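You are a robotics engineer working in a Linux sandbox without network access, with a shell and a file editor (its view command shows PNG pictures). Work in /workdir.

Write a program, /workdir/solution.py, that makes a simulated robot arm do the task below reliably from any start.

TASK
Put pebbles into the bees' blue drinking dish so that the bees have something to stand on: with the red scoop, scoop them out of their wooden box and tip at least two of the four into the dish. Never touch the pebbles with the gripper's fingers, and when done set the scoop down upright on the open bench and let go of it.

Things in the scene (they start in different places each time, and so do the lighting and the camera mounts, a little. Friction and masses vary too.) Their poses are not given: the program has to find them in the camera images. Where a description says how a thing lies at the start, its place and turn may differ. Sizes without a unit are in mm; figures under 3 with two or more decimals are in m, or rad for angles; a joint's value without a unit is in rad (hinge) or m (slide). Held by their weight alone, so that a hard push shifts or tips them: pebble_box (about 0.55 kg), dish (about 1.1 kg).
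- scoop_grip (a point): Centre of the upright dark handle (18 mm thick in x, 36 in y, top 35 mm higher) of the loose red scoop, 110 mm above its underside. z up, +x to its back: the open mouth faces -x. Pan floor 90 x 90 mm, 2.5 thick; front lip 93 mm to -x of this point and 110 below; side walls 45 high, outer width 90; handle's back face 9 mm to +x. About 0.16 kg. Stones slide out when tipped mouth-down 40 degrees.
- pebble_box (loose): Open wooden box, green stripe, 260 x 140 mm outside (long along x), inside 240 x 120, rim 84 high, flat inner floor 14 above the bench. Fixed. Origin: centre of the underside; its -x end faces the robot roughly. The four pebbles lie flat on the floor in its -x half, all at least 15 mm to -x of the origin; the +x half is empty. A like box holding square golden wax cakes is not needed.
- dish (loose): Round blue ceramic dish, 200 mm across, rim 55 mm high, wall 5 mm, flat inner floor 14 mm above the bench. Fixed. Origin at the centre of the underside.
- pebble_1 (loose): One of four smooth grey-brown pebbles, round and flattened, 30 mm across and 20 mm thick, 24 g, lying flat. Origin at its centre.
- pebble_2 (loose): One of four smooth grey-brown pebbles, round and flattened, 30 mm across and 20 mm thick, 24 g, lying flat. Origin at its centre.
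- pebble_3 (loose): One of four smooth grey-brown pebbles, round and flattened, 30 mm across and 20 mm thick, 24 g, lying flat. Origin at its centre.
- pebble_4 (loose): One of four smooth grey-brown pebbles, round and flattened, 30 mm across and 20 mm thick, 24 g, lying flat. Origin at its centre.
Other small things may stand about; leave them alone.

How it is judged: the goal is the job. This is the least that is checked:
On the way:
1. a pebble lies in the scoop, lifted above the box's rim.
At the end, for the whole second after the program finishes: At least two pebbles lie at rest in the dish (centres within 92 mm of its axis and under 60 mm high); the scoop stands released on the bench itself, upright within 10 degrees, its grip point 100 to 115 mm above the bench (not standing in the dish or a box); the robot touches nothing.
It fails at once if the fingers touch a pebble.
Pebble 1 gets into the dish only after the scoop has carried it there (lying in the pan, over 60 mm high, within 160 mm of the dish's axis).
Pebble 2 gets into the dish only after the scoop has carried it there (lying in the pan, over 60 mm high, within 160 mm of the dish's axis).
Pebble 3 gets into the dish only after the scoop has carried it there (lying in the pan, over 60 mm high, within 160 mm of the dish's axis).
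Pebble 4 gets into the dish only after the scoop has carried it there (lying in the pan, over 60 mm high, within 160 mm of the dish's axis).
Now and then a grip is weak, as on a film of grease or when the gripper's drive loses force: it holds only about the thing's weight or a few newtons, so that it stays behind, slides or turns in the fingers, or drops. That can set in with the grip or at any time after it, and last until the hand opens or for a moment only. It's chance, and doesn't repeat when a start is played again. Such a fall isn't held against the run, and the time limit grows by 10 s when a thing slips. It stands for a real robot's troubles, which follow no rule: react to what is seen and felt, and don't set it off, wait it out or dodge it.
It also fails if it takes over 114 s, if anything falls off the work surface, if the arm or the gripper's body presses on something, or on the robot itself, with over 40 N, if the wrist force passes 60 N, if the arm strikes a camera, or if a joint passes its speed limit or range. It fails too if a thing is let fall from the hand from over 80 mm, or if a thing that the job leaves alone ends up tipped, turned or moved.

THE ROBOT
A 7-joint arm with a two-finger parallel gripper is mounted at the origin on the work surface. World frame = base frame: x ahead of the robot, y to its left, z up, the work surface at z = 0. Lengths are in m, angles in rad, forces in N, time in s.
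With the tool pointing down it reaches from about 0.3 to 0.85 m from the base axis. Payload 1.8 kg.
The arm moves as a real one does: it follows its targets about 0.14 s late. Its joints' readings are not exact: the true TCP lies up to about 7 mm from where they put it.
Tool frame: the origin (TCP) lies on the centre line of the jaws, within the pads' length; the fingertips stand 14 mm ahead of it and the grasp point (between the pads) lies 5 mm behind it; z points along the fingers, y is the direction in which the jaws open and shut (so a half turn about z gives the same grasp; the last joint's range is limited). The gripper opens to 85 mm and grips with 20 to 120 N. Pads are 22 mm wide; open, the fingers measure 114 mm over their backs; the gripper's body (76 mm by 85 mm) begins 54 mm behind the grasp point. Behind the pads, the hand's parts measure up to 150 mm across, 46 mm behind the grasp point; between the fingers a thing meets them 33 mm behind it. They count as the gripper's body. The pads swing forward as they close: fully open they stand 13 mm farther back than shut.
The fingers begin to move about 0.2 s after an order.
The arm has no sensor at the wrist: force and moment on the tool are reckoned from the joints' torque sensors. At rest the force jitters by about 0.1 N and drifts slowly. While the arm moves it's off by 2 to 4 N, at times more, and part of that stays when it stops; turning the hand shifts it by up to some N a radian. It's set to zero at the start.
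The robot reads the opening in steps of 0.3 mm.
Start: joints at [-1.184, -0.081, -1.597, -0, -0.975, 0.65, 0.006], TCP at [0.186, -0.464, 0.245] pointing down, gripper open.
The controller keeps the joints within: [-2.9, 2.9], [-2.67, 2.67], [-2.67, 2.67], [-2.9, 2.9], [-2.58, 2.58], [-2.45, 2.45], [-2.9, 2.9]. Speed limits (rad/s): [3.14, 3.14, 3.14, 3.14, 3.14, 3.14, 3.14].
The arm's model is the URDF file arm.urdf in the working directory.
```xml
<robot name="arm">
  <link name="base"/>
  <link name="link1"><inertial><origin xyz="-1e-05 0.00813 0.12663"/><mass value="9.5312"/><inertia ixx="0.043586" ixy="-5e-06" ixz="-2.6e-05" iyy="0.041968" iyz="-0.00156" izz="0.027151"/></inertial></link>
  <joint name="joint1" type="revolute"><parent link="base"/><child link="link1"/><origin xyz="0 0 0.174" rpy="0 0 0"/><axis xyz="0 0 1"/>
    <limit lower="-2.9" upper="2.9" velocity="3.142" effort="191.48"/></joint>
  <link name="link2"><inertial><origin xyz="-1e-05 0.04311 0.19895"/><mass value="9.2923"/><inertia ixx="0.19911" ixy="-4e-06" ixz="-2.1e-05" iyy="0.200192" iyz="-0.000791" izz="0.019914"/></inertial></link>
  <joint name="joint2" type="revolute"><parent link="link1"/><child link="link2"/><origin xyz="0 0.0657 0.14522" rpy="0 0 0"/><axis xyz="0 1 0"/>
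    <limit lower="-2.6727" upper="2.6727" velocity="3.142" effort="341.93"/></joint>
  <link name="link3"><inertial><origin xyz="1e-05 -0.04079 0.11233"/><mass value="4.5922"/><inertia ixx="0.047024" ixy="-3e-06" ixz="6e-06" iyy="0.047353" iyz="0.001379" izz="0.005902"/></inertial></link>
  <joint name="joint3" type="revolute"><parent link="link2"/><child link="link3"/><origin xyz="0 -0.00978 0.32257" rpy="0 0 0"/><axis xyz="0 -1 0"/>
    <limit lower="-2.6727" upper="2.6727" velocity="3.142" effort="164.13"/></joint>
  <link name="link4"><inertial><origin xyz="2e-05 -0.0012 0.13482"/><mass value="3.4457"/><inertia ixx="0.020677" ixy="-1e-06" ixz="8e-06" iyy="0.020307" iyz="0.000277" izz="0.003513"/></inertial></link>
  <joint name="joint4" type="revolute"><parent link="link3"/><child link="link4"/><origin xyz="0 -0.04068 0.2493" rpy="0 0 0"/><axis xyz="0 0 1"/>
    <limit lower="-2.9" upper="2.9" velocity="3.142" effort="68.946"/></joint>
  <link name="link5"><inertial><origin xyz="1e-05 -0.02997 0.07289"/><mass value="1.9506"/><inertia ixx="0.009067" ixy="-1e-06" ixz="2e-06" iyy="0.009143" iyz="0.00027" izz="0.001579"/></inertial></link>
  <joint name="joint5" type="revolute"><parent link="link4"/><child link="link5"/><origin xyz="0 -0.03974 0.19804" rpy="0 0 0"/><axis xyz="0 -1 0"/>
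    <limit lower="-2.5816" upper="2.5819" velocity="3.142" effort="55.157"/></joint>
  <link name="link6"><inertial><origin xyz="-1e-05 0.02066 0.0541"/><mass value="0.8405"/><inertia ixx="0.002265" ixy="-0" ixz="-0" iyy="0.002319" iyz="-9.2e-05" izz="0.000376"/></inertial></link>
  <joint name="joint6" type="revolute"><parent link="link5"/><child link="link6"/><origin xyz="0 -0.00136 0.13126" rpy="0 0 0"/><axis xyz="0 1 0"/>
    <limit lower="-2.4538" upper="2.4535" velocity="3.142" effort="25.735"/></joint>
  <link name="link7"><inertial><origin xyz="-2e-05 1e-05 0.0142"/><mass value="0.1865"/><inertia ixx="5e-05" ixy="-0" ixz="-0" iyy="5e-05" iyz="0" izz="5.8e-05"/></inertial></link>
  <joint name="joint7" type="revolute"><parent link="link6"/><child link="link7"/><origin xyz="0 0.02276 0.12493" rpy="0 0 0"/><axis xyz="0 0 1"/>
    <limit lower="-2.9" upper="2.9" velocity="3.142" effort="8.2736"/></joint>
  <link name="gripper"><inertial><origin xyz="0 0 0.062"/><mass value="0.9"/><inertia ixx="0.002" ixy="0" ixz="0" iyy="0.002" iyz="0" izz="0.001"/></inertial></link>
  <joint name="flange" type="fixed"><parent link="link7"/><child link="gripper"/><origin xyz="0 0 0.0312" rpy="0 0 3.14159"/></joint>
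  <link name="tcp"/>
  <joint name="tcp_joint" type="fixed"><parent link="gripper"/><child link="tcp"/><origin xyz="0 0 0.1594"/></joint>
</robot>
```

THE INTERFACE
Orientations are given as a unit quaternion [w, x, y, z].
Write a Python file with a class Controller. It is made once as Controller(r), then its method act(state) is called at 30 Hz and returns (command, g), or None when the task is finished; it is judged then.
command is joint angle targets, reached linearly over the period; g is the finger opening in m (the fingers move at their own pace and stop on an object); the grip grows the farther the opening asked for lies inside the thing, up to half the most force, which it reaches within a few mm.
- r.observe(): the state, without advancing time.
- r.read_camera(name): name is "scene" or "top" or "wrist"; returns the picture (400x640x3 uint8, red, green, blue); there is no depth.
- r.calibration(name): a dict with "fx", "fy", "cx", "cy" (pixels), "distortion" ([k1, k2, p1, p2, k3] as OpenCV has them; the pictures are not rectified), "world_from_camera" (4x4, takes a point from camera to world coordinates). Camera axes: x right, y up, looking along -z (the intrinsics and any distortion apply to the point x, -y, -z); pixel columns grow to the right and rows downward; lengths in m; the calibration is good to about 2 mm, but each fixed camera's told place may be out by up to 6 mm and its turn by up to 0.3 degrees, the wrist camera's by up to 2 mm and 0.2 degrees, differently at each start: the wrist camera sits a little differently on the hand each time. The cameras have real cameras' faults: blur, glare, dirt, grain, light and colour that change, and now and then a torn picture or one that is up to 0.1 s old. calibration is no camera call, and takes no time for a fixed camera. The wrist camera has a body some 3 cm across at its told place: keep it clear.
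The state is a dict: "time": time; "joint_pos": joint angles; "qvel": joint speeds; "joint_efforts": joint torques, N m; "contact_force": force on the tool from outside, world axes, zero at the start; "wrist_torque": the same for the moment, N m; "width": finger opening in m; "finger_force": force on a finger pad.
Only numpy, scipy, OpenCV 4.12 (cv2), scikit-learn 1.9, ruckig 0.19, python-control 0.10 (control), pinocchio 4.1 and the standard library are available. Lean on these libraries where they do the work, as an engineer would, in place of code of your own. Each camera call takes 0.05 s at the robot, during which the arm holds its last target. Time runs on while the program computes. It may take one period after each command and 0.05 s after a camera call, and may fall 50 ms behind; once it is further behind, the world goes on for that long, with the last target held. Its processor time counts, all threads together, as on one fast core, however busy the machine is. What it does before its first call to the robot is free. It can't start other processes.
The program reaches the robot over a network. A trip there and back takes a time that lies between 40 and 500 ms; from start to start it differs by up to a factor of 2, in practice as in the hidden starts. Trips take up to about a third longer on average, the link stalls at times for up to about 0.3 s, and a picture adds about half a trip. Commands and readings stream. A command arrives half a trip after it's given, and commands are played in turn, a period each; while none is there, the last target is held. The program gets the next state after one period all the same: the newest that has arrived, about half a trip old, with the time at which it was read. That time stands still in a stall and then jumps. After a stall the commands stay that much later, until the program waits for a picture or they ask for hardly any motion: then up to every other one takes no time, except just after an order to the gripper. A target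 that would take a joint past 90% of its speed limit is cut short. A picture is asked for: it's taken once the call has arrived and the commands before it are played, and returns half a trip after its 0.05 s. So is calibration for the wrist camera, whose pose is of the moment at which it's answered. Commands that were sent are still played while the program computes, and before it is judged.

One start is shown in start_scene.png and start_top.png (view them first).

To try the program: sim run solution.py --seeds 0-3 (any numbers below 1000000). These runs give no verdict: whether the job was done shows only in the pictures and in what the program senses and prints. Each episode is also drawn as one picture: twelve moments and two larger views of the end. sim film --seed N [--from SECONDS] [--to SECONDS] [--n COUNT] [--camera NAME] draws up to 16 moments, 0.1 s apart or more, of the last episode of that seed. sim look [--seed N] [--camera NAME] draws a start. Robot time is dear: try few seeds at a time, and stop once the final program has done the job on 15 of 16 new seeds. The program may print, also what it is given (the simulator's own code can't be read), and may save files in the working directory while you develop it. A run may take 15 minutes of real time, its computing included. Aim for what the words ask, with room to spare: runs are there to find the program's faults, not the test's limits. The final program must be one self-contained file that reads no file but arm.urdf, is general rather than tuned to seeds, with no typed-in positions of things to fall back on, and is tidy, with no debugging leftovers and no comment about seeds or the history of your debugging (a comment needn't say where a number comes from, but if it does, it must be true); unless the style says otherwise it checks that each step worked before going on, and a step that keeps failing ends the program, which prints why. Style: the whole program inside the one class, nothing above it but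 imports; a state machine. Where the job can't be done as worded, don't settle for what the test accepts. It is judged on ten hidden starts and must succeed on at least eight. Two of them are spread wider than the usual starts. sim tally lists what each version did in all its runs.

View /workdir/start_scene.png

View /workdir/start_top.png

```bash
cd /workdir; ls -la; cat arm.urdf | head -5; sim --help; nproc; which python python3; python3 -V
```

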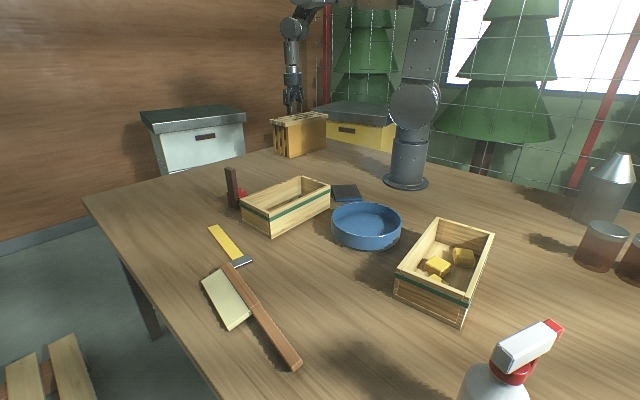

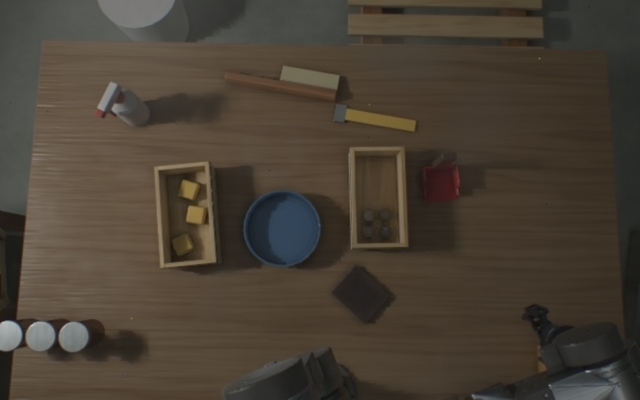

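```text
total 596
drwxr-xr-x  3 agent agent   4096 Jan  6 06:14 .
drwxr-xr-x 23 root  root    4096 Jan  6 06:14 ..
-rw-r--r--  1 agent agent   3495 Jan  1  1970 arm.urdf
drwxr-xr-x  2 agent agent   4096 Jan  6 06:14 pics
-rw-r--r--  1 agent agent 360515 Jan  1  1970 start_scene.png
-rw-r--r--  1 agent agent 226440 Jan  1  1970 start_top.png
<robot name="arm">
  <link name="base"/>
  <link name="link1"><inertial><origin xyz="-1e-05 0.00813 0.12663"/><mass value="9.5312"/><inertia ixx="0.043586" ixy="-5e-06" ixz="-2.6e-05" iyy="0.041968" iyz="-0.00156" izz="0.027151"/></inertial></link>
  <joint name="joint1" type="revolute"><parent link="base"/><child link="link1"/><origin xyz="0 0 0.174" rpy="0 0 0"/><axis xyz="0 0 1"/>
    <limit lower="-2.9" upper="2.9" velocity="3.142" effort="191.48"/></joint>
usage: sim [-h] {run,look,film,tally} ...

positional arguments:
  {run,look,film,tally}

options:
  -h, --help            show this help message and exit
4
/bin/python
/bin/python3
Python 3.13.15
```

```bash
cd /workdir; for c in run look film tally; do sim $c --help; done; ls pics; sim tally; python -c "import matplotlib; print('mpl')"; python -c "import mujoco"; pip list 2>/dev/null
```

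```bash
cd /workdir; for s in 1 2 3; do sim look --seed $s --camera top; done; sim look --seed 1 --camera wrist; ls pics
```

```text
usage: sim run [-h] [--seeds SEEDS] [--film] program

positional arguments:
  program

options:
  -h, --help     show this help message and exit
  --seeds SEEDS
  --film
usage: sim look [-h] [--seed SEED] [--camera CAMERA]

options:
  -h, --help       show this help message and exit
  --seed SEED
  --camera CAMERA
usage: sim film [-h] [--seed SEED] [--from START] [--to STOP] [--n N]
                [--camera CAMERA]

options:
  -h, --help       show this help message and exit
  --seed SEED
  --from START
  --to STOP
  --n N
  --camera CAMERA
usage: sim tally [-h] [program]

positional arguments:
  program

options:
  -h, --help  show this help message and exit
no runs yet
mpl
```

```text
picture: /workdir/pics/look_1.png
picture: /workdir/pics/look_2.png
picture: /workdir/pics/look_3.png
picture: /workdir/pics/look_4.png
look_1.png
look_2.png
look_3.png
look_4.png
```

```bash
cd /workdir; python -c "
import mujoco; print(mujoco.__version__)"; python -c "
import cv2,numpy as np
a=[cv2.imread(f'pics/look_{i}.png') for i in (1,2,3,4)]
print([x.shape for x in a])
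cv2.imwrite('m.png',np.vstack([np.hstack(a[:2]),np.hstack(a[2:])]))"
```

View /workdir/m.png

```text
3.10.0
[(400, 640, 3), (400, 640, 3), (400, 640, 3), (400, 640, 3)]
```

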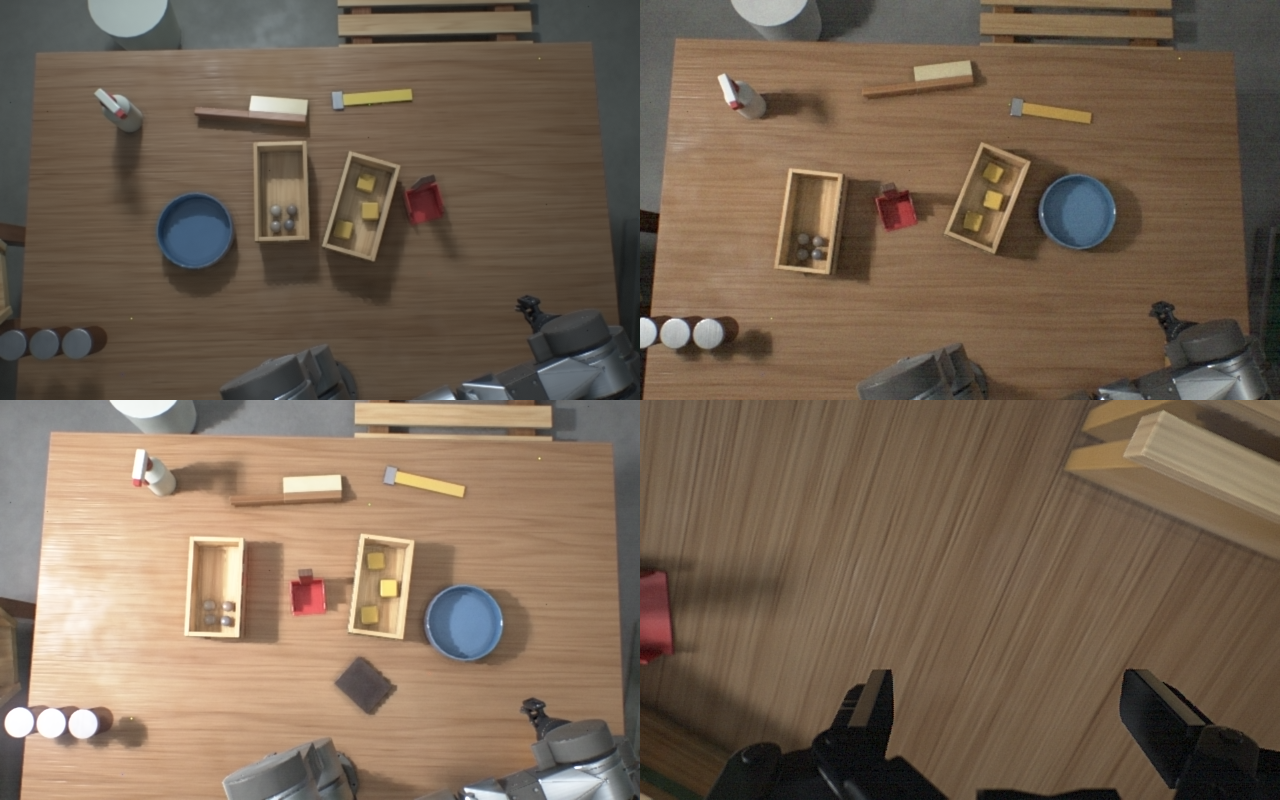

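```bash
cd /workdir; mkdir -p data dev; cat > dev/cap.py <<'E'
import numpy as np, pickle, time, os
class Controller:
    def __init__(s,r):
        s.r=r; s.n=0; d={}
        d['st']=r.observe(); print(d['st'])
        for c in ('top','scene','wrist'):
            d[c]=r.read_camera(c); d[c+'_cal']=r.calibration(c); print(c,r.observe()['time'],d[c+'_cal'])
        k=len(os.listdir('data'))
        pickle.dump(d,open(f'data/cap_{time.time():.3f}.pkl','wb'))
    def act(s,st):
        s.n+=1
        print(st['time'])
        if s.n>3: return None
        return st['joint_pos'],0.085
E
time sim run dev/cap.py --seeds 0-1; ls data pics
```

```text
seed 0: ran (3.09 s)
  peaks (forces smoothed over 0.04 s; joint_speed as a share of its limit): {'wrist_N': 0.11, 'joint_speed': 0.0}
  printed:
    {'time': 0.0, 'joint_pos': array([-1.18385641e+00, -7.55777659e-02, -1.59726273e+00,  1.32489144e-03,
           -9.77414505e-01,  6.50428354e-01,  6.20432430e-03]), 'qvel': array([-7.97644234e-05, -5.02284069e-04, -1.92985008e-04,  6.04695944e-04,
           -3.76890248e-04,  2.25558301e-03, -2.07828297e-05]), 'joint_efforts': array([-9.60374512e-03, -3.40493666e+01,  4.68630321e+01, -1.74368722e+00,
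            2.20586885e+00,  2.70899491e-02,  8.95932160e-03]), 'contact_force': array([0., 0., 0.]), 'wrist_torque': array([-0.00446219, -0.00288631, -0.00671185]), 'finger_force': 0.0, 'width': 0.085273}
    top 0.2667 {'fx': 534.53, 'fy': 534.53, 'cx': 319.5, 'cy': 199.5, 'distortion': array([0., 0., 0., 0., 0.]), 'world_from_camera': array([[-7.32845662e-03,  9.91117426e-01, -1.32787578e-01,
             3.17736523e-01],
           [-9.99972315e-01, -7.09231296e-03,  2.25125548e-03,
            -8.65795171e-03],
           [ 1.28948748e-03,  1.32800400e-01,  9.91141963e-01,
             1.43357386e+00],
           [ 0.00000000e+00,  0.00000000e+00,  0.00000000e+00,
             1.00000000e+00]])}
    scene 0.7167 {'fx': 290.55555555555554, 'fy': 290.55555555555554, 'cx': 319.77777777777777, 'cy': 199.77777777777777, 'distortion': array([0., 0., 0., 0., 0.]), 'world_from_camera': array([[-0.69023638, -0.35207836,  0.63215075,  1.02033633],
           [ 0.72353272, -0.3462247 ,  0.59718411,  0.50942158],
           [ 0.0086106 ,  0.86957995,  0.4937171 ,  0.50089566],
           [ 0.        ,  0.        ,  0.        ,  1.        ]])}
    wrist 1.45 {'fx': 390.62, 'fy': 389.57, 'cx': 311.43, 'cy': 199.23, 'distortion': array([-0.05347,  0.06018,  0.00025,  0.00041, -0.01989]), 'world_from_camera': array([[-0.92868594,  0.35449838,  0.10896476,  0.23558562],
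           [-0.37086421, -0.88652534, -0.27664519, -0.52497233],
           [-0.00147025, -0.29732763,  0.95477438,  0.37152923],
           [ 0.        ,  0.        ,  0.        ,  1.        ]])}
    1.45
    1.4833
    1.5
    1.525
seed 1: ran (2.82 s)
  peaks (forces smoothed over 0.04 s; joint_speed as a share of its limit): {'wrist_N': 0.11, 'joint_speed': 0.0}
  printed:
    {'time': 0.0, 'joint_pos': array([-1.18385392e+00, -7.55754812e-02, -1.59726620e+00,  1.32240986e-03,
           -9.77413800e-01,  6.50434949e-01,  6.19939656e-03]), 'qvel': array([ 6.45746296e-05, -1.35714554e-04,  1.69019828e-03,  1.45859870e-03,
           -2.52988632e-04,  1.50635064e-03,  2.62003684e-04]), 'joint_efforts': array([-8.30133502e-03, -3.40396755e+01,  4.68676910e+01, -1.73215096e+00,
            2.21450162e+00,  3.08120366e-02,  8.80758397e-03]), 'contact_force': array([0., 0., 0.]), 'wrist_torque': array([ 0.00662332, -0.01515385,  0.00448342]), 'finger_force': 0.0, 'width': 0.085273}
    top 0.2667 {'fx': 534.53, 'fy': 534.53, 'cx': 319.5, 'cy': 199.5, 'distortion': array([0., 0., 0., 0., 0.]), 'world_from_camera': array([[-2.03412893e-02,  9.90051306e-01, -1.39228747e-01,
             2.99341629e-01],
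           [-9.99788242e-01, -2.05768809e-02, -2.52720652e-04,
             1.59591991e-03],
           [-3.11509976e-03,  1.39194124e-01,  9.90260214e-01,
             1.45528560e+00],
           [ 0.00000000e+00,  0.00000000e+00,  0.00000000e+00,
             1.00000000e+00]])}
    scene 0.5833 {'fx': 290.55555555555554, 'fy': 290.55555555555554, 'cx': 319.77777777777777, 'cy': 199.77777777777777, 'distortion': array([0., 0., 0., 0., 0.]), 'world_from_camera': array([[-0.66554131, -0.34869293,  0.65989999,  1.02353822],
           [ 0.74633232, -0.31867501,  0.5843238 ,  0.48575134],
           [ 0.00654406,  0.88139633,  0.47233219,  0.46407965],
           [ 0.        ,  0.        ,  0.        ,  1.        ]])}
    wrist 1.1917 {'fx': 390.62, 'fy': 389.57, 'cx': 311.43, 'cy': 199.23, 'distortion': array([-0.05347,  0.06018,  0.00025,  0.00041, -0.01989]), 'world_from_camera': array([[-0.92868518,  0.35450046,  0.10896451,  0.23558454],
           [-0.37086612, -0.88652435, -0.27664581, -0.52497238],
           [-0.00147138, -0.29732811,  0.95477423,  0.37153147],
           [ 0.        ,  0.        ,  0.        ,  1.        ]])}
    1.1917
    1.225
    1.225
    1.25
seed 0 drawn, picture: /workdir/pics/film_2_0.png
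seed 1 drawn, picture: /workdir/pics/film_2_1.png
2 run
data:
cap_1799216193.587.pkl
cap_1799216195.194.pkl

pics:
film_2_0.png
film_2_1.png
look_1.png
look_2.png
look_3.png
look_4.png

real	0m15.673s
user	0m0.030s
sys	0m0.022s
```

```bash
cd /workdir; cat > dev/k.py <<'E'
import pinocchio as pin, numpy as np, pickle, glob
np.set_printoptions(precision=4,suppress=True,linewidth=150)
m=pin.buildModelFromUrdf('arm.urdf'); d=m.createData(); f=m.getFrameId('tcp')
def fk(q):
    pin.framesForwardKinematics(m,d,np.array(q,float)); return d.oMf[f].homogeneous.copy()
if __name__=='__main__':
  for p in sorted(glob.glob('data/cap*')):
    D=pickle.load(open(p,'rb')); T=fk(D['st']['joint_pos']); print(T); print(np.linalg.inv(T)@D['wrist_cal']['world_from_camera'])
  print(fk([-1.184, -0.081, -1.597, -0, -0.975, 0.65, 0.006]))
E
python dev/k.py
```

View /workdir/pics/film_2_1.png

```text
[[ 0.3717 -0.9284 -0.0018  0.1858]
 [-0.9283 -0.3717  0.0079 -0.4627]
 [-0.008  -0.0013 -1.      0.2422]
 [ 0.      0.      0.      1.    ]]
[[-0.0009  0.9571  0.2897  0.0753]
 [ 1.      0.0008  0.0004 -0.0232]
 [ 0.0002  0.2897 -0.9571 -0.1299]
 [ 0.      0.      0.      1.    ]]
[[ 0.3717 -0.9284 -0.0018  0.1858]
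 [-0.9283 -0.3717  0.0078 -0.4627]
 [-0.0079 -0.0013 -1.      0.2422]
 [ 0.      0.      0.      1.    ]]
[[-0.0009  0.9571  0.2897  0.0753]
 [ 1.      0.0008  0.0004 -0.0232]
 [ 0.0002  0.2897 -0.9571 -0.1299]
 [ 0.      0.      0.      1.    ]]
[[ 0.3717 -0.9284  0.0002  0.1858]
 [-0.9284 -0.3717 -0.0005 -0.4645]
 [ 0.0006 -0.     -1.      0.2453]
 [ 0.      0.      0.      1.    ]]
```

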